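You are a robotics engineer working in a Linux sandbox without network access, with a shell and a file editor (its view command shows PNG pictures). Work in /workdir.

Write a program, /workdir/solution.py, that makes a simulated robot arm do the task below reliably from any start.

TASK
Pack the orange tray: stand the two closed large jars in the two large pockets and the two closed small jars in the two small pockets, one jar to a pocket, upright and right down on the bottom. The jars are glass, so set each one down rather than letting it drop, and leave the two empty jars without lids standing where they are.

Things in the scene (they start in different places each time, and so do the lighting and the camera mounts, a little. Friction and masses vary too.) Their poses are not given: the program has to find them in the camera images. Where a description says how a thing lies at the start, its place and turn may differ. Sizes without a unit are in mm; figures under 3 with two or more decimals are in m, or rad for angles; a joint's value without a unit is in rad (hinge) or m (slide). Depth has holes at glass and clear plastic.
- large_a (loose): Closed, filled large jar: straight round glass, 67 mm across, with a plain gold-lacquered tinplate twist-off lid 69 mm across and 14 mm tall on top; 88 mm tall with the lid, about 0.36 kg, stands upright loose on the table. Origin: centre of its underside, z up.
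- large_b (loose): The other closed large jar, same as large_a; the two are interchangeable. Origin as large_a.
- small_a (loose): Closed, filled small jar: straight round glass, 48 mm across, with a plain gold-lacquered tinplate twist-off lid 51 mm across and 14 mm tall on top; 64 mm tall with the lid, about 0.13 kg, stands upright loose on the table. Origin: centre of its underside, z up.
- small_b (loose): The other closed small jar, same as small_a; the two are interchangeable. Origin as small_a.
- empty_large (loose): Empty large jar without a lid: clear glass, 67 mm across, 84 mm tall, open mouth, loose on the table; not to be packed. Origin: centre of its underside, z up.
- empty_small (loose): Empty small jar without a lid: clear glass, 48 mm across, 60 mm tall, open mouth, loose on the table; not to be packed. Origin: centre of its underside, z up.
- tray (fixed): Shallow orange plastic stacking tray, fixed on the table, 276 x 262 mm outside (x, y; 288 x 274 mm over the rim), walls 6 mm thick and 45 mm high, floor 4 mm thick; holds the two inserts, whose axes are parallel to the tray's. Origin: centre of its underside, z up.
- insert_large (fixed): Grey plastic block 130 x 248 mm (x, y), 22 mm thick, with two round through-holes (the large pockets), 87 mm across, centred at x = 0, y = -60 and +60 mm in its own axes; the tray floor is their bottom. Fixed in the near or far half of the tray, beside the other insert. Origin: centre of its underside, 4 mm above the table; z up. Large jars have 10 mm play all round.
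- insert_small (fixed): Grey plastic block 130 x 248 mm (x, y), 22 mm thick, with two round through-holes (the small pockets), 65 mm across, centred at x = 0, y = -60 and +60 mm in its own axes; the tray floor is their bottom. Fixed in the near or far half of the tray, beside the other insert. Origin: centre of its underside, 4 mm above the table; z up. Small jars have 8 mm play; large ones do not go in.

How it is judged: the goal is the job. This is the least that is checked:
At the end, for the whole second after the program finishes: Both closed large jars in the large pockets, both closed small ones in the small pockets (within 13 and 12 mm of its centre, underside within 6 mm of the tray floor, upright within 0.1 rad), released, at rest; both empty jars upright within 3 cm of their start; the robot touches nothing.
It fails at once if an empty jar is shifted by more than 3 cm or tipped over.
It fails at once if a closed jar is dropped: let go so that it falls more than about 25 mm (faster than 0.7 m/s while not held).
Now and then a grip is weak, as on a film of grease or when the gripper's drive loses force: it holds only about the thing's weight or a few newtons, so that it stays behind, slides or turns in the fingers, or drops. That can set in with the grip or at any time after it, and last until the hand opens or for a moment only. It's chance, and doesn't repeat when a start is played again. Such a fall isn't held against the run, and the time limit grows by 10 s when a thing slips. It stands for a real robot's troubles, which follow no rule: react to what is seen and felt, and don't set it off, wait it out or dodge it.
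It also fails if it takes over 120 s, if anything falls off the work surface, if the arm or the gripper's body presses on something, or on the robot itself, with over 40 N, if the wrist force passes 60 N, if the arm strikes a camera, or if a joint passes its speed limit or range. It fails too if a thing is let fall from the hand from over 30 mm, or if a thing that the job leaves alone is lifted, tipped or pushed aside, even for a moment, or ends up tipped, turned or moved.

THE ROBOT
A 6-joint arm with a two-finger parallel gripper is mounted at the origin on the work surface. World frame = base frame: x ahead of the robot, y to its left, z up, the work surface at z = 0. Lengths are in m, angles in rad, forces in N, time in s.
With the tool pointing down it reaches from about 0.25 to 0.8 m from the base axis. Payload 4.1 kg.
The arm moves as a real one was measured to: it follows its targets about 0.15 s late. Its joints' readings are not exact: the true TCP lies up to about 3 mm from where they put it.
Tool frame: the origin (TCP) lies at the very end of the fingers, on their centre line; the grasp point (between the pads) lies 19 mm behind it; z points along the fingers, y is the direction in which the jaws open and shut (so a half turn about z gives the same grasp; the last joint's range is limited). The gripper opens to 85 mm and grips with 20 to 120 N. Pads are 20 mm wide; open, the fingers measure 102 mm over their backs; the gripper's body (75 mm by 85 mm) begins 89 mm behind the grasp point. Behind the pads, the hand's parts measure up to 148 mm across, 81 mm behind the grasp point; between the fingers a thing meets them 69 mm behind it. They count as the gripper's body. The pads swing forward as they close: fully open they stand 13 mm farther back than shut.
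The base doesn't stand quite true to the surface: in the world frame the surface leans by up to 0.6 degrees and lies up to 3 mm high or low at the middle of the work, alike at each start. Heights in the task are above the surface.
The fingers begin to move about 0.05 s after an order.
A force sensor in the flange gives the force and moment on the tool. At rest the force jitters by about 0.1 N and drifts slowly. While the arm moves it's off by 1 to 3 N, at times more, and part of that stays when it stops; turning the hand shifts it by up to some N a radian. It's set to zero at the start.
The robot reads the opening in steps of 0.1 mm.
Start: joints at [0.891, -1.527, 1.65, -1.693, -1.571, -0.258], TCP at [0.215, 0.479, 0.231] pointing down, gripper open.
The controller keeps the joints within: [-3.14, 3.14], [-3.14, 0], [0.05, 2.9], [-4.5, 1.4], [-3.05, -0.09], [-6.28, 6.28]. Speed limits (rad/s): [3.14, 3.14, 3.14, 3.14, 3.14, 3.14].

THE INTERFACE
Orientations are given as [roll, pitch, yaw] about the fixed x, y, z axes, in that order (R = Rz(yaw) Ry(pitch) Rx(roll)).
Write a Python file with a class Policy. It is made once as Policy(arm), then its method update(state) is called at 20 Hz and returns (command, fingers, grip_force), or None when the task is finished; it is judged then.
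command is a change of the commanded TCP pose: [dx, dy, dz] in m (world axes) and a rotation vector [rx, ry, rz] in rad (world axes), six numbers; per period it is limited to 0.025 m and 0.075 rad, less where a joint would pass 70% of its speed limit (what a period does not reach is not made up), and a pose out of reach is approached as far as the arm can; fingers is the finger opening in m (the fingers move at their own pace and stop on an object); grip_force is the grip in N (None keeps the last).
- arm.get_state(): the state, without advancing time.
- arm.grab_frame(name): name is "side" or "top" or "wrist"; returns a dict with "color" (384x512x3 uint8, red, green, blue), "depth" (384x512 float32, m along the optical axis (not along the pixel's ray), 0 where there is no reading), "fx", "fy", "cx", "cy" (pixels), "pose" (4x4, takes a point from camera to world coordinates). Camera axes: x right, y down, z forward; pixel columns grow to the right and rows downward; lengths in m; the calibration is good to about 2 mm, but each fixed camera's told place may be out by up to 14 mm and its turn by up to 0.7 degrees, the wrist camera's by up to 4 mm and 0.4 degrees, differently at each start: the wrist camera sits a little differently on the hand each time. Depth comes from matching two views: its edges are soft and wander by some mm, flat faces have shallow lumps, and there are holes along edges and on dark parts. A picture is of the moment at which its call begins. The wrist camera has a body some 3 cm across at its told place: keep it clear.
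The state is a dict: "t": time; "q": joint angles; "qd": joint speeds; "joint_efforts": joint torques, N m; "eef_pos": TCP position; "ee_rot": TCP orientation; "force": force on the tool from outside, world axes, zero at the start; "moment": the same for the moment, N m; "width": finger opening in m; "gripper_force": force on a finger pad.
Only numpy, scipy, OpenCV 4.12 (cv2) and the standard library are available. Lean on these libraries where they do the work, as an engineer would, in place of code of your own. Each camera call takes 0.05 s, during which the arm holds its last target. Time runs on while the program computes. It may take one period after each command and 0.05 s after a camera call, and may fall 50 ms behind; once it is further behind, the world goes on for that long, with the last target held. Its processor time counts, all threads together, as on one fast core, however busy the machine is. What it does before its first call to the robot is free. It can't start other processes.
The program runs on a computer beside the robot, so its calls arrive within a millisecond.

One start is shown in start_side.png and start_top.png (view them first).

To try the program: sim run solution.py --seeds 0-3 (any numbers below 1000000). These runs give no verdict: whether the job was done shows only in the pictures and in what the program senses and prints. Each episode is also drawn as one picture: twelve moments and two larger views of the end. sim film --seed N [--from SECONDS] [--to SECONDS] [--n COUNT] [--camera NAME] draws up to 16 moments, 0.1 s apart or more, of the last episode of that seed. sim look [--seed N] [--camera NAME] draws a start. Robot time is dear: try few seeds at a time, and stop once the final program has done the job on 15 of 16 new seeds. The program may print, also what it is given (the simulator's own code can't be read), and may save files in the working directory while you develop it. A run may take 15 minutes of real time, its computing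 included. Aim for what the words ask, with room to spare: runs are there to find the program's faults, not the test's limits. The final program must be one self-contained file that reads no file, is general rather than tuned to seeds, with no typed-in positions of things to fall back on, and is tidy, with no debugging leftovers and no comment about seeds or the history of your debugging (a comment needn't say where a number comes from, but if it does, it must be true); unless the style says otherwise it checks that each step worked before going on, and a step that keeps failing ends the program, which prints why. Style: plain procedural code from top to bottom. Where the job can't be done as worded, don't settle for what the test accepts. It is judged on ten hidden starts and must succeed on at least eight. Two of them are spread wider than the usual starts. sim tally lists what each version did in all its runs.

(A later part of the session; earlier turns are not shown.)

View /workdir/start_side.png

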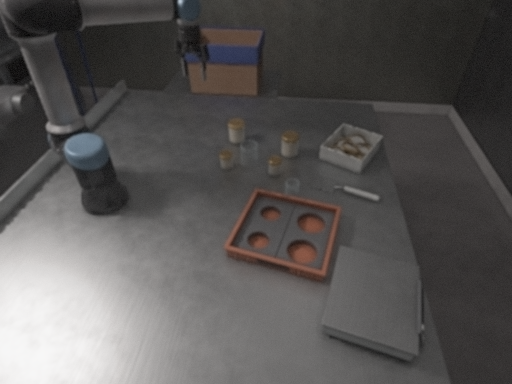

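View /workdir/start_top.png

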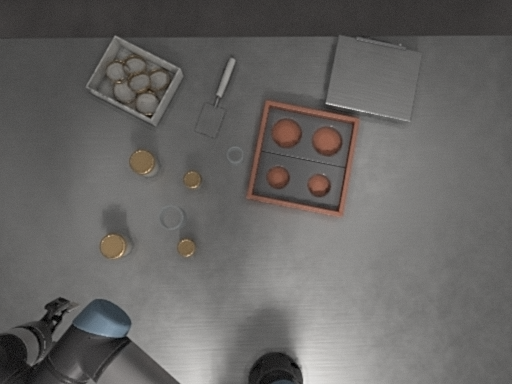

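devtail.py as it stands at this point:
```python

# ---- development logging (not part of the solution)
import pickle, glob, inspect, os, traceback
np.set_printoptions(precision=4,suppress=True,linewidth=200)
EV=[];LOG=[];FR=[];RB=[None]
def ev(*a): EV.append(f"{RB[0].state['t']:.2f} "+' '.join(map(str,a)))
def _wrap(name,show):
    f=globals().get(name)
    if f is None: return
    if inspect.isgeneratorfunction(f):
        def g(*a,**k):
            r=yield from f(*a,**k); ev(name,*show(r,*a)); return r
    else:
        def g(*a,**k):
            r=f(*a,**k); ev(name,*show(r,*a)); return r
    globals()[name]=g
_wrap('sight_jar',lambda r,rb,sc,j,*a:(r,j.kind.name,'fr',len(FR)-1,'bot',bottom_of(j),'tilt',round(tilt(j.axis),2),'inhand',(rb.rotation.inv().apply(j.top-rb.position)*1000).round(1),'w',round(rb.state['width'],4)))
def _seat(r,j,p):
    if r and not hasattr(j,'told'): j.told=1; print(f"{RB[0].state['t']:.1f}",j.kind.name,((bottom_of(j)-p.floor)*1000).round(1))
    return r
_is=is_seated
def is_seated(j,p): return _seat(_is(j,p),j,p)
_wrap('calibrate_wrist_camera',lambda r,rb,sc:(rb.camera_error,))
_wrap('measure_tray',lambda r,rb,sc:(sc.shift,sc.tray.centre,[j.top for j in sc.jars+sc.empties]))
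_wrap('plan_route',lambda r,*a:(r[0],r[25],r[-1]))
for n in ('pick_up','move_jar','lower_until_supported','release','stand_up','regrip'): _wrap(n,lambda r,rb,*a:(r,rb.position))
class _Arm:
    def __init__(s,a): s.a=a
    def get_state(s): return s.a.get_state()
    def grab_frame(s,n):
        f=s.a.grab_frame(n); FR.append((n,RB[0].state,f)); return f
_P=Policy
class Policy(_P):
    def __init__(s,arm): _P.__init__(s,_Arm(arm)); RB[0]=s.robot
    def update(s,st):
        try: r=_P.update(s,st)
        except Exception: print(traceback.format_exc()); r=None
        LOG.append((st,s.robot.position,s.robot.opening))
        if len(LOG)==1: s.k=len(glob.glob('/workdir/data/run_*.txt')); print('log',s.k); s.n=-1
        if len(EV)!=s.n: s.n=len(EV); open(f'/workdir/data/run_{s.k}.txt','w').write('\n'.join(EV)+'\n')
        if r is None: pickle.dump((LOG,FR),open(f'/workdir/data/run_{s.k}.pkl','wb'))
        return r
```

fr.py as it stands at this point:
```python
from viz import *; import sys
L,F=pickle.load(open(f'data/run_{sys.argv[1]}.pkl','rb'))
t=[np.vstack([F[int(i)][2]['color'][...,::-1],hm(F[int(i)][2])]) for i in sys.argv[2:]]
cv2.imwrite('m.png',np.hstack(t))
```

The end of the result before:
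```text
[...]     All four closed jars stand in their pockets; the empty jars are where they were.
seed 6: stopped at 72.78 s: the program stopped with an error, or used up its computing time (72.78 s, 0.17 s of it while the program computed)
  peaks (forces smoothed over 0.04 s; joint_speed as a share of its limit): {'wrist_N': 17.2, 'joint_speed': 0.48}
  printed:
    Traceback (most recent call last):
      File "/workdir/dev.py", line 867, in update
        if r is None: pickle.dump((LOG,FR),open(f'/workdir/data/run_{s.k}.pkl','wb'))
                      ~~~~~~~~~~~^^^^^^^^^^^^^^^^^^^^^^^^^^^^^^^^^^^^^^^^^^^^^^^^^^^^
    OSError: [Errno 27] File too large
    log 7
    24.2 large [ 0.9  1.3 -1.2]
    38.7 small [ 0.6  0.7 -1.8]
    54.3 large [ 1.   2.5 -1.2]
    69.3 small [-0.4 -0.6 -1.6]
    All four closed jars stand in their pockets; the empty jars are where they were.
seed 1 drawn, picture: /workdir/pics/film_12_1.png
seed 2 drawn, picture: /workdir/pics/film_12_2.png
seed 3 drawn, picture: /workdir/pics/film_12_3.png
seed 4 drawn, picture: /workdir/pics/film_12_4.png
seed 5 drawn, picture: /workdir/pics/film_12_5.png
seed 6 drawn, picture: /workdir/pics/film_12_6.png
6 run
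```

```bash
cd /workdir; rm data/run_[2-7].pkl; python3 - <<'E'
d=open('devtail.py').read()
d=d.replace("""        if r is None: pickle.dump((LOG,FR),open(f'/workdir/data/run_{s.k}.pkl','wb'))
""","""        for i in range(getattr(s,'nf',0),len(FR)):
            n,st_,f=FR[i]; FR[i]=None
            if n: pickle.dump((n,st_,f),open(f'/workdir/data/f_{s.k}_{i}.pkl','wb'))
        s.nf=len(FR)
        with open(f'/workdir/data/run_{s.k}.pkl','ab') as fh: pickle.dump(LOG.pop(),fh)
""").replace("FR.append((n,","FR.append((inspect.currentframe().f_back.f_code.co_name!='lid_has_sunk' and n,")
d=d.replace("s.k=len(glob.glob('/workdir/data/run_*.txt'))","s.k=os.urandom(2).hex()")
d=d.replace("class _Arm","_wrap('find_tray',lambda r,*a:(r and r.centre,'fr',len(FR)-1))\n_fj=find_jar_near\ndef find_jar_near(*a):\n    r=_fj(*a)\n    if not r: print('no jar in frame',len(FR)-1)\n    return r\n_ft=find_tray\ndef find_tray(*a):\n    r=_ft(*a)\n    if not r: print('no tray in frame',len(FR)-1)\n    return r\nclass _Arm")
open('devtail.py','w').write(d)
t=open('tr.py').read().replace("L,F=pickle.load(open(f'data/run_{sys.argv[1]}.pkl','rb'))","L=[];fh=open(f'data/run_{sys.argv[1]}.pkl','rb')\nwhile fh.peek(1): L.append(pickle.load(fh))"); open('tr.py','w').write(t)
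t=open('fr.py').read().replace("L,F=pickle.load(open(f'data/run_{sys.argv[1]}.pkl','rb'))","F={int(i):pickle.load(open(f'data/f_{sys.argv[1]}_{i}.pkl','rb')) for i in sys.argv[2:]}"); open('fr.py','w').write(t)
E
sed -n 18,30p data/run_2.txt; head -8 data/run_5.txt data/run_7.txt; df -h . | tail -1
```

View /workdir/pics/film_12_4.png

```text
16.73 sight_jar True small fr 19 bot [ 0.4994 -0.164   0.0056] tilt 0.0 inhand [ 0.4  0.8 65.5] w 0.085
18.68 sight_jar True large fr 20 bot [0.6251 0.1791 0.0017] tilt 0.0 inhand [ 1.  -2.3 60.6] w 0.085
21.13 sight_jar True large fr 21 bot [0.6262 0.1788 0.0018] tilt 0.0 inhand [  0.5   1.1 -36.1] w 0.068
21.13 move_jar False [0.6251 0.1791 0.0537]
21.63 lower_until_supported True [0.6251 0.1791 0.0501]
21.63 pick_up False [0.6251 0.1791 0.0501]
22.78 release None [0.6251 0.1791 0.1501]
22.78 sight_jar True large fr 22 bot [0.6258 0.1779 0.0016] tilt 0.0 inhand [-0.5  1.3 60.4] w 0.085
23.03 sight_jar True large fr 23 bot [0.6265 0.1778 0.0016] tilt 0.0 inhand [ 0.3  0.6 60.4] w 0.085
25.58 sight_jar True large fr 24 bot [0.6273 0.1777 0.0122] tilt 0.0 inhand [  0.4   0.7 -46.7] w 0.0667
25.58 move_jar True [0.6265 0.1778 0.0536]
25.58 pick_up True [0.6265 0.1778 0.0536]
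25.58 plan_route [0.6273 0.1777 0.0632] [0.6292 0.0085 0.0632] [ 0.631  -0.159   0.0632]
==> data/run_5.txt <==
6.97 calibrate_wrist_camera [-0.0004 -0.0002  0.    ]
8.62 measure_tray [ 0.0003 -0.0024 -0.0018] [ 0.4817 -0.1353  0.0022] [array([0.4207, 0.2053, 0.0862]), array([0.6359, 0.3445, 0.0862]), array([0.4307, 0.3601, 0.0622]), array([0.5804, 0.1522, 0.0622]), array([0.5163, 0.3926, 0.0862]), array([0.7503, 0.1916, 0.0622])]
10.17 sight_jar False small fr 7 bot [ 0.5804  0.1522 -0.0018] tilt 0.0 inhand [ 0.  -0.  87.8] w 0.085
11.27 sight_jar False small fr 9 bot [ 0.5804  0.1522 -0.0018] tilt 0.0 inhand [  0.   -0.  217.8] w 0.085
15.64 sight_jar True small fr 11 bot [ 0.5743  0.1553 -0.0028] tilt 0.0 inhand [ 0.7 -6.8 88.8] w 0.085
18.09 sight_jar True small fr 12 bot [0.5749 0.1571 0.0082] tilt 0.0 inhand [  1.9  -0.  -32.9] w 0.0485
18.09 move_jar True [0.5743 0.1553 0.0392]
18.09 pick_up True [0.5743 0.1553 0.0392]

==> data/run_7.txt <==
6.90 calibrate_wrist_camera [-0.0005  0.0005  0.    ]
9.40 measure_tray [-0.0021 -0.0053  0.0045] [ 0.5674 -0.2738  0.0085] [array([0.4124, 0.2711, 0.0925]), array([0.5584, 0.3654, 0.0925]), array([0.6168, 0.2963, 0.0685]), array([0.3905, 0.3624, 0.0685]), array([0.4359, 0.1467, 0.0925]), array([0.6099, 0.1107, 0.0685])]
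11.90 sight_jar True large fr 6 bot [0.4123 0.2759 0.0044] tilt 0.0 inhand [-4.4 -1.8 60.1] w 0.085
14.40 sight_jar True large fr 7 bot [0.4137 0.2751 0.015 ] tilt 0.0 inhand [  1.   -1.3 -46.7] w 0.0665
14.40 move_jar True [0.4123 0.2759 0.0564]
14.40 pick_up True [0.4123 0.2759 0.0564]
14.40 plan_route [0.4137 0.2751 0.0655] [0.3148 0.0045 0.0655] [ 0.4984 -0.3303  0.0655]
15.40 sight_jar False large fr 10 bot [0.4137 0.2751 0.0655] tilt 0.0 inhand [  1.   -1.3 -46.7] w 0.0665
/dev/vda        252G  2.0G   80G   3% /
```

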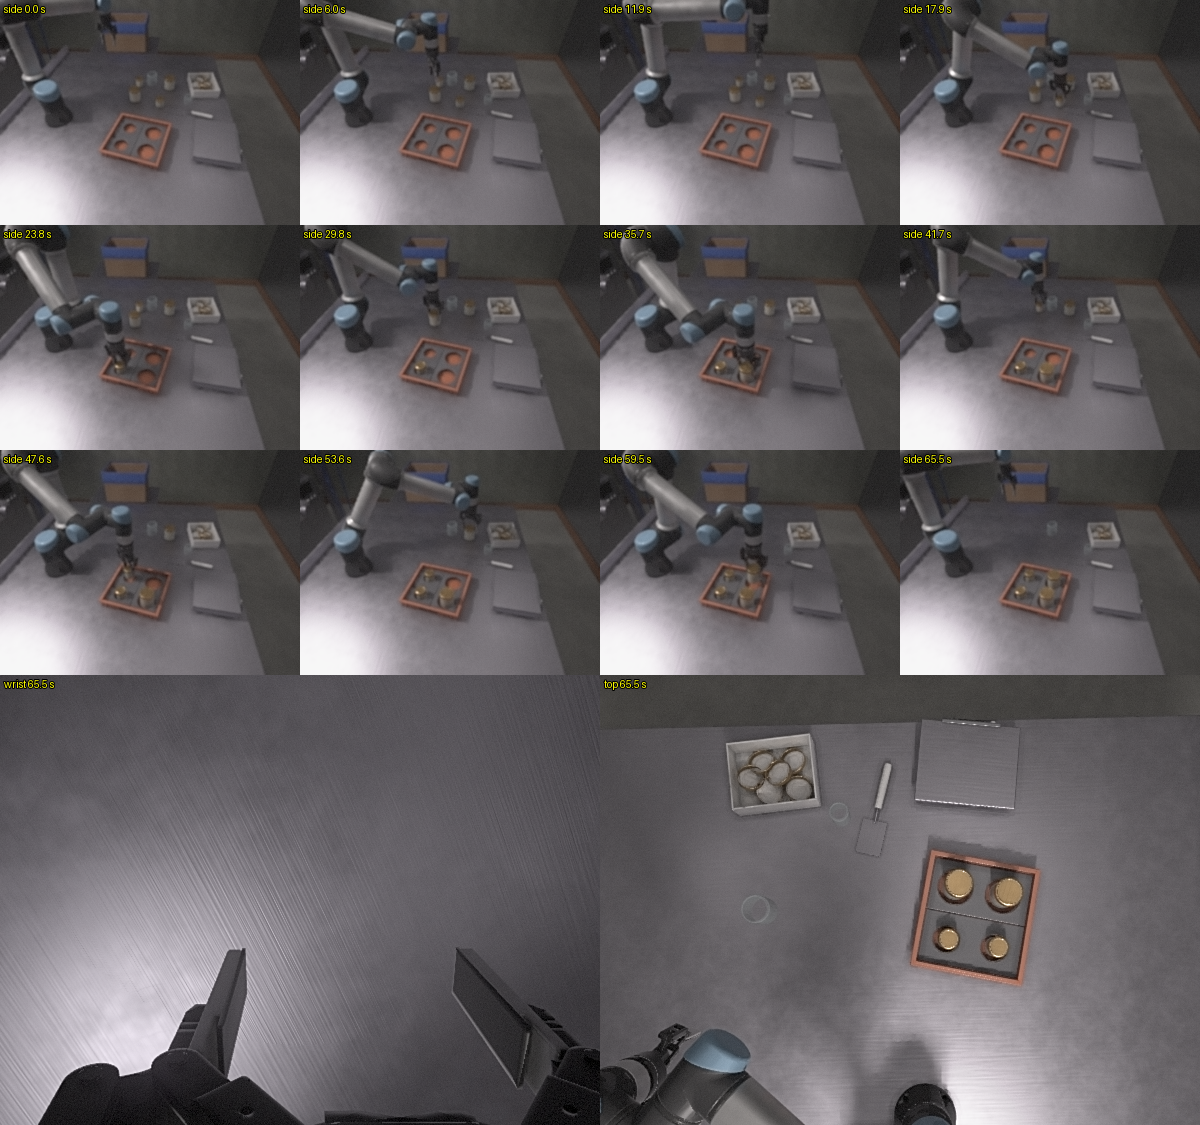

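```bash
cd /workdir; grep -c "sight_jar False" data/run_*.txt; cat solution.py devtail.py > dev.py; sim run dev.py --seeds 4,6 | tr '\n' '|' | sed 's/  */ /g'
```

```text
data/run_0.txt:0
data/run_1.txt:0
data/run_2.txt:1
data/run_3.txt:0
data/run_4.txt:1
data/run_5.txt:2
data/run_6.txt:1
data/run_7.txt:1
seed 4: ran (61.4 s, 0.2 s of it while the program computed)| peaks (forces smoothed over 0.04 s; joint_speed as a share of its limit): {'wrist_N': 24.72, 'joint_speed': 0.52}| printed:| log 5c25| log ef86| log d196| log 552e| log 1446| log f276| log fb49| log 4da1| log 1b1b| log 566b| log b1c4| log 21b9| log c275| log 3394| log f089| log dd5e| log 0015| log bc49| log 9c25| log cce3| log 096f| log 5eee| log 2f72| log 9da9| log fec8| log fa2e| log 2241| log 5846| log 328e| log 8ea5| log 78c6| log 22f5| log bdd5| log 212d| log 8199| log 3d90| log e0cb| log 87d4| log 0855| log a1e1| log 090c| log 0e12| log e6c5| log 2180| log 30f6| log 720e| log 6425| log 20b0| log 439d| log 8e01| log abf5| log 522e| log 11b2| log a8fa| log aa4d| log f97f| log a77e| log e1e7| log c014| log f497| log 3cef| log c66d| log e459| log a069| no jar in frame 2| log 00f7| log 73a6| log fe54| log f8e1| log 56c0| log 885a| log cb4e| log a8d8| log ddf8| log 5313| log c86d| log 94f7| log db69| log dc23| log cf6f| log b884| log dcc5| log 7023| log 3067| log d982| log 697d| log 9ebd| log bea8| log 36e0| log ae85| log 9c3b| log 712c| log cb04| log d9ca| log 5ad4| log 89d5| log af13| log 64df| log 5d59| log 64ee| log 6e09| log c95a| log 3db0| log a8fd| log 2b86| log 3bb9| log 71cb| log 371b| log c6b7| log 3e17| log 8e2a| log 6d51| log 22c2| log ae83| log 5eff| log 12c1| log 1adb| log 169f| log b228| log a2ad| log 6097| log 9fcb| log 6ce2| log b293| log f7b6| log d6c5| log 09d2| log a7ea| log 61fc| log 3870| log 3d64| log 1187| log b248| log d51b| log d6de| log 406a| log eefb| log 2624| log 2ce8| log 582d| log 86ed| log 4b11| log dbd1| log 0389| log 7d63| log db90| log 0b65| log e4f8| log dab3| log fcf0|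 log 5e41| log 0452| log 9b76| log 6b83| log bc1a| log 9584| log d6c2| log e991| log a613| log 2ab1| log 268c| log baba| log 212a| log f688| log 5784| log 493d| log d323| log 6cec| log 65c6| log a73e| log b2b7| log eaad| log 8861| log 7865| log 5aa3| log 5d37| log 92bf| log 3445| log cac6| log e756| log e185| log d158| log 94b3| log b868| log 3801| log 2922| log 80ab| log 4067| log a5aa| log a50e| log b8cb| log 60de| log a38c| log e8dc| log 9e67| log 811f| no jar in frame 6| log cda6| log 25dc| log f608| log 8a9a| log d413| log 9947| log 8e73| log f754| log 431a| log 2b02| log 70da| log a8d5| log cc03| log fea5| log 6480| log c6ee| log db9f| log 46aa| log e407| log a787| log 56f1| log 70d1| log 3b1c| log 5669| log c511| log b5a7| log 4de8| log 1066| log c6b2| log 7176| log 9e8c| log 38c9| log fff4| log 5399| log 9113| log 7382| log 0620| log e091| log 9fd0| log 138a| log a62c| log 3d70| log bacb| log e434| log 6f5e| log d6a1| log 11d0| log 79ef| log 47cc| log 14a4| log 0911| log 09d4| log 0d43| log 1a92| log f1a3| log 27c9| log 0376| log 1748| log 3244| log 7183| log 722c| log 6b6a| log 61ff| log 397f| log ccb9| log 400b| log a2f9| log 8c47| log e880| log a7ce| log cdbf| log 75f5| log 7beb| log 798e| log 17c0| log 9e0d| log 4f54| log c424| log 91f6| log 48a4| log 6610| log f916| log b706| log 60ea| log 58f6| log 6109| log 3f1c| log 7178| log a8e5| log 27da| log bf3d| log 279a| log 7eef| log 52e2| log 104a| log f9ae| log c3c4| log a101| log bd0f| log 9e64| log ad6e| log f137| log 6b7f| log 0581| log 7229| log 5ab0| log 5e62| log a7c1| log 2b58| log 5f93| log 6705| log fc37| log 4bce| log b79c| log 5ffa| log 13f3| log 08db| log 4a86| log 23e8| log 94f1| log d898| log 5fca| log 715e| log 9e9d| log 7a95| log 19e5| log ff4c| log af86| log c46e| log 02d4| log 972a| log 5203| log 9412| log 973e| log fc11| log 2962| log 0045| log ff81| log e62c| log 7b2b| log 1131| log af6e| log 56c3| log f634| log 65a5| log 0833| log 17e7| log bad0| log a2ed| log a8b5| log 2b0d| log addb| log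 d718| log 8eda| log c8cd| log 99f5| log f058| log d5f1| log ae62| log 475c| log ca2b| log c1fb| log 8b31| log aed4| log 10a2| log d885| log fafe| log 0098| log 9810| log b595| log 1669| log 51c5| log 69a7| log e50d| log 281e| log 46ef| log cfc1| log 5ad9| log 6948| log d9d9| log 136c| 20.0 small [ 0.8 -0.6 -0.7]| log 081a| log 2412| log 8563| log 6410| log 5e73| log 5917| log e848| log fb0e| log d9bb| log fb4f| log 74b1| log b2d7| log 2884| log feee| log e70e| log c7e8| log 4d8e| log 283a| log 2669| log b99b| log e2ef| log 6839| log b14b| log 00e7| log 7bc2| log 13e9| log 76d2| log f8e2| log f2ca| log db8e| log 1e1c| log 59bf| log e362| log d954| log e615| log 3930| log bb08| log d0ad| log d071| log b141| log db6c| log 9d25| log 2c04| log e0a3| log 471e| log 1410| log 58e5| log f5f5| log c9a4| log 21d1| log 3266| log 1435| log 881b| log 24b4| log 90e2| log eaf1| log 3d89| log 2cb5| log 239d| log 85af| log 55b2| log ce47| log 720b| log 486b| log 9d28| log 5479| log fc02| log aee9| log 3f0c| log ac1a| log 62bc| log 4f08| log 9f0d| log eb58| log a80c| log 1ae3| log f21f| log ba3d| log 06b1| log 3768| log 178e| log fb9b| log fb68| log c1e8| log 02dd| log e017| log f097| log 0927| log ff41| log fa62| log 9030| log de42| log 9109| log 8da8| log e9c1| log f784| log 8244| log fc83| log 4982| log 4dd4| log a7cf| log 6f65| log cd42| log b970| log e8e5| log 02b0| log 4ef4| log f0ff| log 3ddc| log 377c| log 9cdd| log 4761| log 13b2| log 6ac5| log 7ee9| log c20b| log 23d8| log 9923| log b823| log 68af| log 1bb4| log d0b9| log 699e| log 80e9| log b064| log aab6| log 3cf1| log dbaa| log 83d5| log 0cde| log 3d79| log bd20| log a0de| log d3cd| log bcef| log 355a| log cfe3| log fb56| log d9ca| log fa82| log 7a89| log 8819| log df54| log 2d9a| log 9c48| log 701b| log 3b54| log 8050| log 9721| log 25cc| log 6b7c| log af28| log 3fc3| log 40ad| log ff64| log 4ace| log d3b5| log df57| log 7110| log 87a9| log b162| log 267d| log d13b| log ef62| log 8481| log 0c26| log 0424| log 74d4| log 3ff0|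 log e2cf| log 30eb| log cc1b| log 3127| log faf6| log 1183| log a6c6| log 1e08| log 598f| log f797| log 97f2| log adc6| log 9ad4| log 032e| log dd92| log 41d6| log 0a46| log 32ed| log 5f3a| log ec5b| log c850| log bd07| log c1f7| log 1699| log 284f| log 534d| log abad| log 0741| log ae6a| log 817b| log 5485| log c8da| log 1ee6| log 55c9| log 5cda| log 93ed| log e439| log 5ac9| log c314| log 6766| log 0d56| log 87a1| log bee1| log 4627| log f0ce| log 0ce8| log a3e6| log f047| log 8428| log c771| log 34d3| log b04a| log 4655| log 19d0| log a3b2| 32.1 large [ 1.4 -1.7 -1.4]| log a92a| log 8454| log f420| log 5829| log d76e| log 4432| log fcc9| log f58c| log 61cc| log 7a4f| log eff9| log 70e9| log ff29| log 6006| log c5e8| log f55c| log 8c66| log 167f| log 91a6| log 718c| log d735| log 3256| log 1c7a| log b49b| log 919d| log 9bfa| log 3d09| log f01b| log 487c| log 7670| log f0d5| log 6946| log 0b70| log c54a| log 168a| log 9ea2| log d2e4| log d0d1| log 4e89| log 1f8e| log 7b6e| log 6420| log edf5| log 9c3b| log 1f3f| log 1711| log 54d9| log 47bd| log 4dff| log f97f| log 9f60| log d752| log 3e2e| log 3560| log 594f| log 3f16| log b5ff| log 130d| log a4eb| log 744c| log 4bc0| log 03af| log 754d| log d8d5| log c6e3| log 5afd| log f25e| log c7b8| log 8d81| log e093| log d7cd| log 7d16| log 47dd| log 85c1| log 0925| log 52a7| log 1815| log f431| log a170| log 37cd| log 0b84| log 2094| log 95e9| log e8c7| log 47cd| log 7926| log 1b4b| log d9d8| log bf97| log 9940| log d5bc| log 10e6| log 21e7| log 68f0| log 45e6| log a4f8| log 83d4| log 1686| log dfb2| log 8910| log a98a| log 21af| log ccc8| log d439| log ff0c| log fcba| log a3d8| log 9adb| log cb44| log 98df| log 82a8| log 4fa5| log 9f80| log 110d| log b352| log 2e46| log 960f| log 22e5| log 9899| log 0b8c| log 7fee| log e9ca| log 8b21| log 623a| log 1bb7| log 6a60| log 4f61| log 179f| log 2c8b| log 4ba6| log 4300| log 8da4| log 0338| log dbf5| log 5cce| log d8e9| log 48c0| log 14c5| log 7b8e| log c4eb| log 91d2| log 05c2| log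 a21e| log 8b2d| log 2bea| log 8e1b| log 89d4| log 8f0b| log 59c9| log fb38| log 6d49| log c8c0| log ed39| log 072d| log 0f6d| log 2889| log c813| log 30b7| log 83f0| log 0d74| log 0cec| log 5a43| log aa48| log 5de4| log 48cc| log 25d6| log 3cde| log ef39| log 43b5| log 6652| log 58ef| log 97e0| log 91d2| log 7a6f| log 4f10| log 83d4| log 8158| log 57f3| log 94e3| log 463c| log 790a| log 7cb7| log f273| log 597a| log f4b6| log d5ca| log cfaa| log 2abb| log afe5| log 3b22| log b2c2| log 1736| log fa5e| log d1aa| log 5ff9| log 535c| log 35f0| log c0d7| log 8143| log 1d3a| log 433f| log ddba| log 6341| log 9fc1| log 8be7| log ebb3| log 7ef6| log bbd3| log e098| log 2e3d| log 79a4| log feff| log 4659| log 4639| log c8fb| log 1dea| log 3cf8| log 4248| log 3b44| log 43ce| log 2d71| log 5839| log 1683| log 3ad4| log 226e| log caa8| log d8a9| log 9af8| log 87d8| log 6cca| log 8f69| log 9c84| log 5186| log 85e3| log b679| log ec17| 44.7 small [-1. -0.8 -0.6]| log 9174| log 0847| log 9e97| log f64a| log c87c| log 02df| log 941f| log 8b4c| log 0627| log e60e| log bf6c| log 8a8a| log c293| log 93a2| log 7e87| log 61dc| log 0038| log 5b0d| log 5bd8| log b60e| log f940| log 7e35| log 3fd8| log 8189| log e030| log e865| log 053c| log bffb| log 5ec1| log 385c| log 38bc| log 8829| log cd88| log ab22| log c1e3| log 9421| log cb18| log c6a7| log 7b65| log 8d60| log 25dd| log b5d8| log 3a6a| log ed6a| log 9939| log 8aab| log 37b6| log b077| log 725f| log 0e76| log 1aa9| log 89ad| log 1f36| log 16a4| log ddc8| log 65ed| log 0f8b| log d252| log ac97| log d8af| log 4fbc| log b6ed| log a89c| log 4907| log 2612| log 6e18| log 00ec| log 4855| log e967| log 1f91| log d494| log e8ac| log 4c12| log ff8c| log 6c33| log 2769| log f575| log 49a6| log cd00| log ff43| log 7295| log ca20| log f9b6| log 0d4b| log db3e| log 3415| log 6982| log b82d| log fe3c| log cc38| log 1626| log 1134| log 1118| log d766| log 9986| log 3d34| log 890b| log e54e| log bda1| log 16c7| log 7202| log 1301| log 5ea3| log 862f|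 log 99ee| log 0894| log 7a39| log 4bb6| log 5cf7| log 8ff6| log 3f37| log f0c0| log 63c4| log 8004| log 84c6| log ae26| log 3c6a| log 1aa9| log 1c1a| log 2558| log b3fa| log 8c8a| log 32f9| log f780| log 9db2| log b10e| log 9888| log 2f85| log e916| log 4f91| log 5f7e| log 4562| log e719| log a8e8| log 7c97| log b481| log 94dd| log 5a54| log b4a8| log 5a6d| log 3f4c| log a3a7| log 104a| log 881a| log f45c| log f92b| log e322| log 9795| log ce08| log 52ae| log bed7| log 1cf2| log bf43| log 7c24| log a7d7| log e897| log 3b45| log a5bd| log b16b| log 48ea| log 4e92| log e8cc| log aaa5| log dfef| log 3669| log 3c5f| log 85d4| log 6f3d| log 84ef| log 3841| log 94c9| log 491f| log 4460| log aa0e| log 6aa3| log 3b6b| log acaa| log b408| log c0b6| log d13a| log 2695| log d0c7| log 5ba2| log d9a3| log 2e23| log 141d| log 61d0| log cab0| log cbfd| log 1ac4| log 7b54| log 8d4d| log b1ec| log 1a7f| log 86b7| log ab0d| log aea7| log b91f| log cb91| log e77f| log 8bc9| log 4784| log c40a| log 8e0e| log 3ac4| log 0d0a| log 42dc| log 0dff| log cbfc| log 53f9| log 7d63| log 7978| log 241b| log 4dd1| log 7863| log c345| log 269c| log b7d6| log adc4| log a8c9| log 6268| log 9f63| log dc51| log c9ce| log e517| log 8597| log 7c30| log 0148| log 380f| log ded6| log c1f1| log 596d| 57.1 large [ 0.1 -0.6 -1.2]| log d77e| log 775c| log 0fb1| log e507| log c2f5| log 2b9e| log 4614| log d833| log afe7| log cf40| log e38d| log b182| log 541d| log 3251| log 59ad| log 6a95| log 5b3c| log 57c3| log 32ad| log 9985| log d09c| log 2826| log a177| log 77f4| log d880| log ba7e| log f63a| log 6bce| log 85b7| log c3d0| log 93ef| log bd02| log 9d2e| log 563b| log 067e| log f21b| log 1c5b| log 4af8| log 19c7| log cdc7| log f145| log d718| log 2d09| log 66e7| log 5087| log 73bf| log cafe| log 0c50| log 8084| log c632| log 5d96| log 4c45| log d149| log ead4| log 93ae| log dcdb| All four closed jars stand in their pockets; the empty jars are where they were.| log af01|seed 6: ran (82.55 s, 0.25 s of it while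 the program computed)| peaks (forces smoothed over 0.04 s; joint_speed as a share of its limit): {'wrist_N': 16.35, 'joint_speed': 0.48}| printed:| log 1183| log 6ff5| log 5c9d| log 3cb3| log aa60| log 4cf6| log 45c1| log 7011| log 8bc2| log 08ef| log b995| log 5802| log b492| log d45b| log f728| log db6d| log 5970| log 5fcd| log 154c| log 0234| log 4d14| log fad3| log 645d| log d458| log c4d0| log 6d86| log e0e2| log 9a18| log ed0b| log dcf9| log a736| log 26dc| log 038f| log b131| log 105b| log b903| log a420| log 898c| log 99b5| log 3cad| log cf90| log 1b29| log b44d| log d425| log 8669| log b56a| log b19d| log 67c4| log ef07| log be4b| log a00d| log 7252| log 78a7| log 5c82| log 6d2c| log 6ab3| log 1042| log 3090| log a68a| log 902e| log d95f| log 409c| no jar in frame 2| log b4aa| log cce5| log 57d6| log 074e| log 657d| log 74c4| log 6272| log a0a1| log 7f71| log 6f01| log 2a65| log ba6d| log 2328| log 273b| log ebd5| log 6d50| log 4de8| log 53ba| log 5382| log 3e47| log 2526| log 7db3| log 7ae6| log f556| log 75a3| log fa33| log 55c7| log 4d2d| log f30b| log df1d| log ecd3| log 5a77| log d80c| log 12f5| log 7a65| log 9cf8| log ecba| log a0f7| log 3246| log 36bb| log 6e53| log 3173| log 7632| log 2239| log b690| log f55f| log 6fad| log ab05| log 013f| log 9929| log 3766| log c130| log 28f0| log 659e| log f665| log d092| log bffc| log 13df| log b423| log eaf7| log f00f| log 96cd| log a57c| log 6897| log dfa2| log c204| log 7a05| log eb56| log 5058| log b727| log c385| log 8e55| log ab5c| log 709c| log 229a| log 6a95| log 5f59| log fd76| log d508| log f955| log b028| log dd3f| log b887| log 55dc| log 7276| log 7c6d| log 70fc| log c5ca| log 124f| log f20f| log b5d6| log b441| log 8ea6| log 44ad| log 710f| log caa6| log bcac| log ef34| log 53ad| log e2d6| log 2092| log 0ee9| log 058d| log 695c| log 0bcc| log d920| log 0488| log 2e59| log df14| log db7c| log bdbe| log bae0| log fb32| log 4672| log db29| log 1e21| log 3a9c| log 789d| log 70a1| log 9bcc| log 4902| log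 b86c| log df2e| log cc38| log 8490| log d5a5| log f228| log 331e| log 43f6| log 5081| log f4b7| log edc2| log eb6c| log 942c| log 4323| log 60fe| log 2f3f| log 1b30| log 21b5| log d6d4| log 1570| log f55b| log 420e| log 9d14| log 8967| log 333a| log a439| log f3d3| log 587d| log f6d3| log 9936| log 199f| log f5fb| log 68e8| log 5831| log 40ee| log 0151| log 4579| log ff60| log 63e1| log a779| log d909| log 4b1a| log 3a1e| log e94f| log 4188| log 947e| log b507| log 5263| log a83f| log 3a26| log 9d15| log 49f9| log ec7e| log 8bbd| log 1062| log a9ed| log 41ad| log a7ca| log 55a4| log c450| log 2943| log aa22| log 12bf| log 6032| log b190| log e904| log 05a2| log 67fe| log 6b9c| log 3dd5| log a5c6| log c04d| log 6181| log 5765| log 8677| log 362c| log f83b| log 5bfb| log ffc0| log 9b61| log 44f2| log 959d| log daa3| log e42b| log 82c7| log 2df1| log 6ae2| log ebe4| log 6e2e| log 5b07| log bcad| log 2130| log e518| log a5df| log 8404| log af92| log 8129| log 8823| log c940| log ff27| log be08| log 68ad| log ef6c| log 6610| log 58e2| log 26be| log b9cb| log ca6a| log fdef| log 44ed| log 9afb| log dc46| log 9896| log 6214| no jar in frame 9| no jar in frame 10| log b6c1| log 36c2| log 8736| log af84| log 0936| log e66d| log 2206| log 47a4| log fb07| log eb7b| log 4fc5| log 5edb| log 5f2f| log 2421| log ff3b| log 5021| log b234| log a5c5| log acf8| log 2b56| log f656| log fe8f| log aba0| log d003| log 4868| log 58b4| log 13f3| log 0d67| log f378| log ff18| log e3bd| log 130b| log 04bd| log f3de| log 0a61| log 2d5b| log f39d| log b688| log 737a| log 5a7a| log 33f9| log c5e6| log b7cc| log 284e| log d25a| log 6171| log 0611| log 8bec| log 2e33| log a4db| log 5764| log cf63| log 6e3c| log a9d2| log cc17| log 2d8f| log 390b| log d710| log 1cf9| log 8054| log d17d| log ee80| log 1a53| log f9ab| log e402| log 9e76| log f62f| log 2558| log 8781| log 3f0b| log d541| log 4216| log d05b| log 6358| log e887| log 0c8e| log 0aa7| log df25| log 80c6| log b970| log 380d| log 9dc1| log bf93|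 log 4da4| log eb44| log 2c8a| log f532| log 7d10| log 2190| log 8b06| log 6b7b| log 96bb| log 4e6b| log 9942| log 4722| log 65c1| log fecf| log d1b1| log b77a| log e832| log 51b5| log c40a| log c3b4| log b5ba| log a956| log 6d4a| log 3a91| log c903| log 3fa0| log 9493| log 0cfb| log 9791| log bfbc| log d7b2| log c764| log db30| log eee8| log b78a| log d655| log 04cb| log c446| log 11c3| log 14e8| log 952e| log e4d4| log 8e45| log 21c5| log 3055| log 1cc9| log 3bbc| log 2d37| log 26bd| log df25| log 53f0| log b0ee| log 7658| log ea3c| log c54c| log 24d2| log 5304| log 35cd| log 9944| log 373a| log f583| log 08c3| log a410| log 2c66| log 8e0c| log 0489| log 655f| log 12af| log bf4a| log b26d| log 09cd| log ab32| log 377f| 24.2 large [-0.6 -3.6 -1.1]| log ba38| log e28a| log eaae| log 00b3| log 4545| log 47a1| log b586| log 48a1| log 838a| log 97aa| log 5ce5| log c76a| log abb8| log 2de6| log 9878| log ff8c| log e659| log 924f| log c0f6| log 8a71| log 53c9| log ac3b| log 28c3| log 9c08| log b35b| log 2c9b| log 5f7a| log a7c5| log 1405| log e8bd| log b758| log dcdb| log bb45| log 60ea| log 0d13| log b47a| log 31d0| log f63d| log bdfc| log edfc| log 1d47| log c6cf| log 1492| log b650| log 2622| log 494d| log 9e69| log 4b2e| log dc44| log e7b3| log 70d7| log d3ff| log 2ef1| log 5f83| log 5509| log 1b3b| log d98e| log 41f1| log fae2| log b5d1| log 2522| log c1bf| log 89a8| log c43d| log 79a3| log 31cf| log c33e| log b98c| log 391f| log f355| log 21ee| log ab98| log 4951| log 516b| log 5eb6| log 9e24| log f3fe| log 1f46| log 2a54| log 35e8| log 1cb2| log a300| log 3f7a| log 6774| log 0231| log a649| log 33b1| log 1508| log 4f72| log 9a22| log 1cfe| log 9d39| log 1bd8| log df38| log 65bb| log 72a6| log 6951| log df89| log c044| log f639| log 69fc| log 1cb1| log 282b| log 1e58| log 1b28| log e73f| log 4412| log 4647| log d3ab| log 5c1f| log fdce| log 40f6| log f1e2| log 9dbd| log bf8f| log 4282| log b13d| log 33be| log 57dc| log 49d4| log 796d| log 001c| log ab99| log 4b08| log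 64af| log 8a1e| log 5752| log 2f7d| log d01b| log 0c34| log 2b51| log 5302| log 1c04| log eb6a| log 9aea| log f6cd| log 895d| log acbd| log cbcc| log bfd6| log 8526| log 7cd7| log f499| log 0e52| log 030f| log 4199| log a50e| log 367a| log 2696| log 29e7| log 05fc| log 9eda| log 4c22| log e32d| log ebc3| log 0acb| log 44d6| log 97ee| log 2502| log 45d8| log 6597| log 157f| log 1cc0| log 8632| log 9cc9| log 32cc| log 7085| log 8623| log 87c4| log 67c1| log f4f4| log 034e| log 9aee| log 0433| log ec3a| log fc79| log 24d3| log 7beb| log 7d62| log 1a20| log 2871| log 2576| log d1c1| log 8f3d| log c5dc| log c2ad| log 4e8b| log a819| log 1a9b| log c1e7| log d8c3| log 21b2| log 720d| log de2c| log d3de| log d132| log 22ff| log ebbf| log 29dd| log 7a5f| log ab69| log bd7d| log b454| log afa1| log 5ed0| log 76f5| log d68a| log ba94| log fd1d| log a151| log e117| log 2af6| log f746| log cdc3| log 5962| log 013e| log c866| log 6cd5| log 7612| log 1fc8| log 771c| log cd37| log 8b95| log 5f18| log 02ac| log 373d| log fdb9| log 4539| log 0e7f| log d347| log 9116| log 5e11| log 3cd1| log 417d| log 0599| log c648| log 3795| log 0b67| log 4b2c| log 2c89| log 0c2f| log 4194| log 8a70| log b9b0| log e362| log 7821| log e369| log efbf| log 9709| log cb06| log 0318| log bb0d| log 8717| log e782| log 373e| log bf50| log f22e| log ce5e| log f65e| log 983e| log 7740| log 08a3| log b4fa| log 69ea| log 3335| log ffdd| log 7163| log 1012| log 12d2| log 4491| log 255e| 38.7 small [ 0.6 0.6 -1.8]| log aea9| log 7ab2| log 2d5e| log 51ea| log 3cf0| log ccc6| log e1da| log fce4| log ef71| log 0992| log 2be5| log faa7| log 02e1| log b2ea| log ca78| log 9f65| log c52b| log 1cb2| log 6841| log 10d9| log 0ad8| log bdd5| log 5bec| log 155e| log b848| log df11| log 3982| log 9c93| log c430| log f02e| log 10df| log 1674| log b653| log 2bb1| log ce9d| log 09ef| log adf3| log b79c| log a032| log cc01| log 7057| log 9e0f| log 0baa| log f474| log e3b9| log 0cb2| log 48d3| log eee8| log 1379| log 25d2| log dff7|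 log 546d| log 3ee2| log a2d8| log 2680| log d1cd| log 2cf6| log ffe2| log 3744| log 8da9| log 9e8e| log 38f3| log 0a9d| log 08bd| log d2d4| log 7c80| log dd35| log 0194| log 47a3| log 22ec| log 1b61| log f5b2| log 91bf| log bd42| log f2a8| log f370| log 6678| log 34d4| log e657| log 8f1a| log 3cef| log 97de| log 207f| log a638| log a6c9| log e4be| log 9316| log 2e06| log 2c9e| log 917a| log 20f8| log 9e7a| log 4dab| log be22| log f0d7| log 5653| log 68e8| log 670d| log cf4b| log 74e2| log 6831| log 3866| log 7f14| log 397d| log 9b65| log 492b| log 020d| log 05d7| log 8f6d| log a9ea| log d976| log f853| log 721c| log fccd| log c4ea| log a242| log 6fa8| log f726| log 802d| log 4e7d| log 2476| log acbf| log 257f| log cf12| log 2b48| log 110c| log 2160| log 081f| log 64d0| log c8af| log b371| log f988| log af4d| log 099a| log 59a0| log f590| log 959c| log d37f| log 5afe| log ad0a| log 7231| log 34a2| log 4e58| log 3a54| log 7456| log 2888| log d133| log 6515| log 4922| log 241e| log f107| log e204| log 4c27| log 6d76| log 97ca| log 7bfa| log 54fb| log 624a| log 35c2| log f045| log 2337| log 802c| log 80bc| log a350| log 4ddc| log f4e9| log e285| log 7eb9| log 120d| log e816| log 430c| log 587f| log 309a| log f187| log 680a| log 8fdc| log a9a5| log 41a9| log 455a| log 45b2| log 0103| log 33ed| log 42a7| log 714c| log f2e6| log 8983| log d19a| log fc4e| log 1502| log d342| log 37a5| log 3467| log 95b9| log ca86| log 3906| log ca28| log bb38| log 78fd| log 200f| log c259| log fb6d| log e821| log 2463| log b50f| log 8c55| log 800a| log 0b44| log 72ac| log 9b73| log 4667| log 1526| log d41b| log 8e1e| log 0e4e| log 204b| log e87e| log 9209| log 0a09| log 3248| log 5fc3| log fb54| log 0888| log dfd0| log a08e| log a30e| log 0baf| log dd32| log 96c7| log 4d77| log 41d9| log 72fc| log e6d0| log 533f| log 6029| log a559| log 836b| log b1d5| log 110c| log 0d14| log e29d| log 6ccf| log 9828| log 7195| log beb6| log 4857| log 3049| log 9283| log 7f08| log c43b| log 8e70| log 6844|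 log 5745| log 5b76| log 3aca| log 9959| log df8a| log 8d7d| log 574b| log 970a| log b488| log 445e| log 5c01| log b827| log 3f58| log df2b| log b31e| log 81aa| log cd1b| log 1313| log befa| log 6eb6| log 0e67| log 83b9| log 90fd| log 6526| log 898e| log 880c| log c841| log 7ac0| log 6225| log eb79| log dff9| log bef5| log b999| log b494| log ac13| log d72d| log 9fe0| log a9eb| log 1504| 54.3 large [-0.2 -0.5 -1.3]| log cee8| log 21df| log b901| log 53bd| log 7ccb| log 88d9| log 535d| log 9860| log 0559| log f81d| log 88c8| log fac0| log 68d4| log ef73| log 1e88| log 5f23| log 105a| log 58db| log 30c9| log 4f8c| log e487| log f30e| log 5e56| log 4e68| log d8dc| log bb08| log aaa6| log 06cd| log 5089| log 0b2a| log fb74| log f0ff| log 1dd6| log 5af5| log 1c8a| log 4df0| log 6fb6| log df67| log fa62| log a634| log 0e2a| log 077b| log c038| log 15af| log b8d8| log 3b81| log 485b| log c449| log 8ccb| log c035| log 60bd| log e757| log e591| log 7e88| log a6c2| log 5843| log f2d8| log a4fe| log 64a0| log d068| log 206f| log e008| log db46| log 77f4| log c2d0| log ae3f| log f323| log 0720| log 5d44| log e3a5| log 9978| log 98d4| log 54cc| log 1ff7| log 2eac| log 850a| log eb4d| log d035| log 87ff| log 1b27| log 6201| log c4dd| log 1c33| log b66a| log bfd8| log e6ff| log 0ce2| log cd18| log 5f6d| log 1710| log 6053| log 43db| log 8c2d| log 152c| log f63b| log b9d3| log 5022| log 1bd6| log f232| log 1348| log 5064| log a49c| log 2855| log 541b| log f524| log 2a38| log c770| log df46| log 62b9| log c938| log 32c7| log 753b| A small jar slipped or was bumped on the way.| log e3bf| A small jar slipped or was bumped on the way.| log 1239| log d080| log 28f6| log 0d05| log 941d| log 2ad1| log f1cc| log ac1f| log 9f9d| log cea2| log 6e10| log 4709| log 3a40| log f457| log 9d84| log 34be| log 0d76| log f766| log b243| log 1b53| log 6836| log cb4c| log 210d| log 7c6a| log 3597| log 8318| log 80e7| log 547e| log 8e62| log 22eb| log 10dd| log accb| log d1f4| log 97b9| log 19c6| log 5724|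 log 44db| log 8755| log 7373| log 4a5a| log 73d5| log edfe| log c9a7| log eeaa| log 12af| log bd0a| log cd74| log 4c28| log 6790| log c688| log 648e| log 8bae| log 6d46| log f0e3| log c480| log dacc| log eceb| log 8e23| log 1869| log 6e2b| log a832| log f314| log d423| log cb3a| log 4905| log 3c57| log 03b0| log 6f1f| log 8f8b| log 4c96| log 5058| log 354d| log 961e| log a31a| log 9970| log d393| log c40a| log 7d38| log 7218| log bdfe| log fc37| log 90f0| log faaf| log 3766| A small jar is not in a pocket yet; trying again.| log d712| log 506f| log 91f7| log 96ec| log 130f| log fc38| log 82c8| log 928d| log ab97| log c7b3| log 0d84| log 2b03| log eb98| log d2a4| log 05bf| log 59b9| log cd52| log e2b2| log 2a7c| log c0d4| log e9b1| log 9342| log f056| log 33c7| log 6bf4| log 30a4| log 1a75| log 50c1| log de87| log d7d1| log aa20| log 5d1e| log de87| log 279a| log 880b| log ffcf| log 0014| log de4f| log 88b7| log a961| log 2cc5| log 95a2| log 8841| log d43e| log f4b0| log 572d| log a86f| log e2e4| log 75f5| log 1813| log 19db| log 7622| log a140| log ba4a| log cf46| log c81d| log fa6a| no jar in frame 83| log 9b44| log 01bf| log 400e| log c2d9| log 6acc| log 3229| log 0998| log e1f9| log 56f5| log 5181| log 6ef3| log 2100| log 6fc6| log 3ff3| log 48c0| log d3e0| log 0a8b| log d61e| log 460d| log fa43| log e5c4| log a5fd| log 918e| log 9124| log 7a12| log c2f1| log 7f8a| log 5323| log 6a50| log d605| log 6a8a| log 37fc| log 98e9| log 5a3f| log a11d| log 539a| log bf84| log d0bc| log 097f| log 76f1| log 808f| log 0200| log b5fc| log 3faf| log 2dd0| log 2429| log 8eb2| log bf0c| log dd6f| log 5604| log 15cc| log 2c78| log 8e2f| log 5cf3| log ec4e| log 35cd| log f4c4| log ff47| log add8| log b8ff| log 4efa| log 1400| log ea3a| log bb2a| log 609e| log 4f83| log e437| log ea5f| log 57e9| log 1a24| log faee| log ab16| log 054e| log 71ad| log 51e7| log 232c| log bf18| log 605c| log 249a| log bb13| log 179b| log cdb1| log 9b37| log 5b6f| log f07d| log 7080| log 4bf8| log f18f|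 log d973| log 9f5c| log 2440| log 3ce4| log e0d7| log 1ac1| log b57e| log cba3| log 39cc| log 95d9| log b4d2| log 7a17| log fc15| log f009| log 057d| log eb89| log 29c0| log e539| log 5d21| log c61d| log be12| log ac7b| log c79e| log a28b| log dd6b| log fab6| log 93a9| log 0413| log 1616| log 0a2a| log b5b9| log 9641| log f2ba| log c99d| log cbf4| log 95d6| log b787| log 4ff3| log b257| log 76b2| log bf08| log 7ce7| log 44ef| log d7f4| log 6965| log eee3| log e2e6| log 9e4e| log 0b1c| log 596e| log 6dcb| log a3f4| log 7bfe| log daa7| log 99a3| log 9bbb| log 060a| log f578| log 0411| log b4b5| log 00c5| log a707| log 8721| log 658b| log 971b| log 7dab| log 7847| log 4c44| log aa3b| log 19fc| log da86| log e833| log 70a6| log c6a0| log 567c| log 81ce| log 90c9| log 2f67| log 0b7c| log 3b81| log 1cd9| log 8e10| log 894a| log 2cec| log 63d8| log 163b| log fed7| log fcc6| log 338d| log 56a1| log d084| 77.7 small [-0.6 -0.7 -1.7]| log e2fc| log 13c0| log 3258| log 2ee6| log 40c2| log 05f1| log 2c82| log 1119| log 9456| log f634| log 014c| log 7af7| log dbe6| log cd34| log 3da0| log 344c| log 2f30| log 458f| log df16| log 78dc| log cd66| log f8ac| log 854e| log 8af3| log 5eb1| log 034a| log 34f7| log b5a3| log 317b| log 56ba| log b2f0| log f3ff| log b9b6| log a06b| log c266| log fca4| log 715c| log 61d4| log 2612| log 41fc| log 211b| log ffc6| log f712| log 8e4d| log c53b| log 709f| log cd2b| log 3395| log b8e0| log 4247| log a857| log 7228| log 1e8a| log 794f| log 2432| log 6c16| log 8207| log 8446| log 3800| log 4b8b| log 8fd1| log 37a2| log 821e| log a314| log bf9b| log 7fe9| log cc5b| log c8ab| All four closed jars stand in their pockets; the empty jars are where they were.| log f503|seed 4 drawn, picture: /workdir/pics/film_14_4.png|seed 6 drawn, picture: /workdir/pics/film_14_6.png|2 run|
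```

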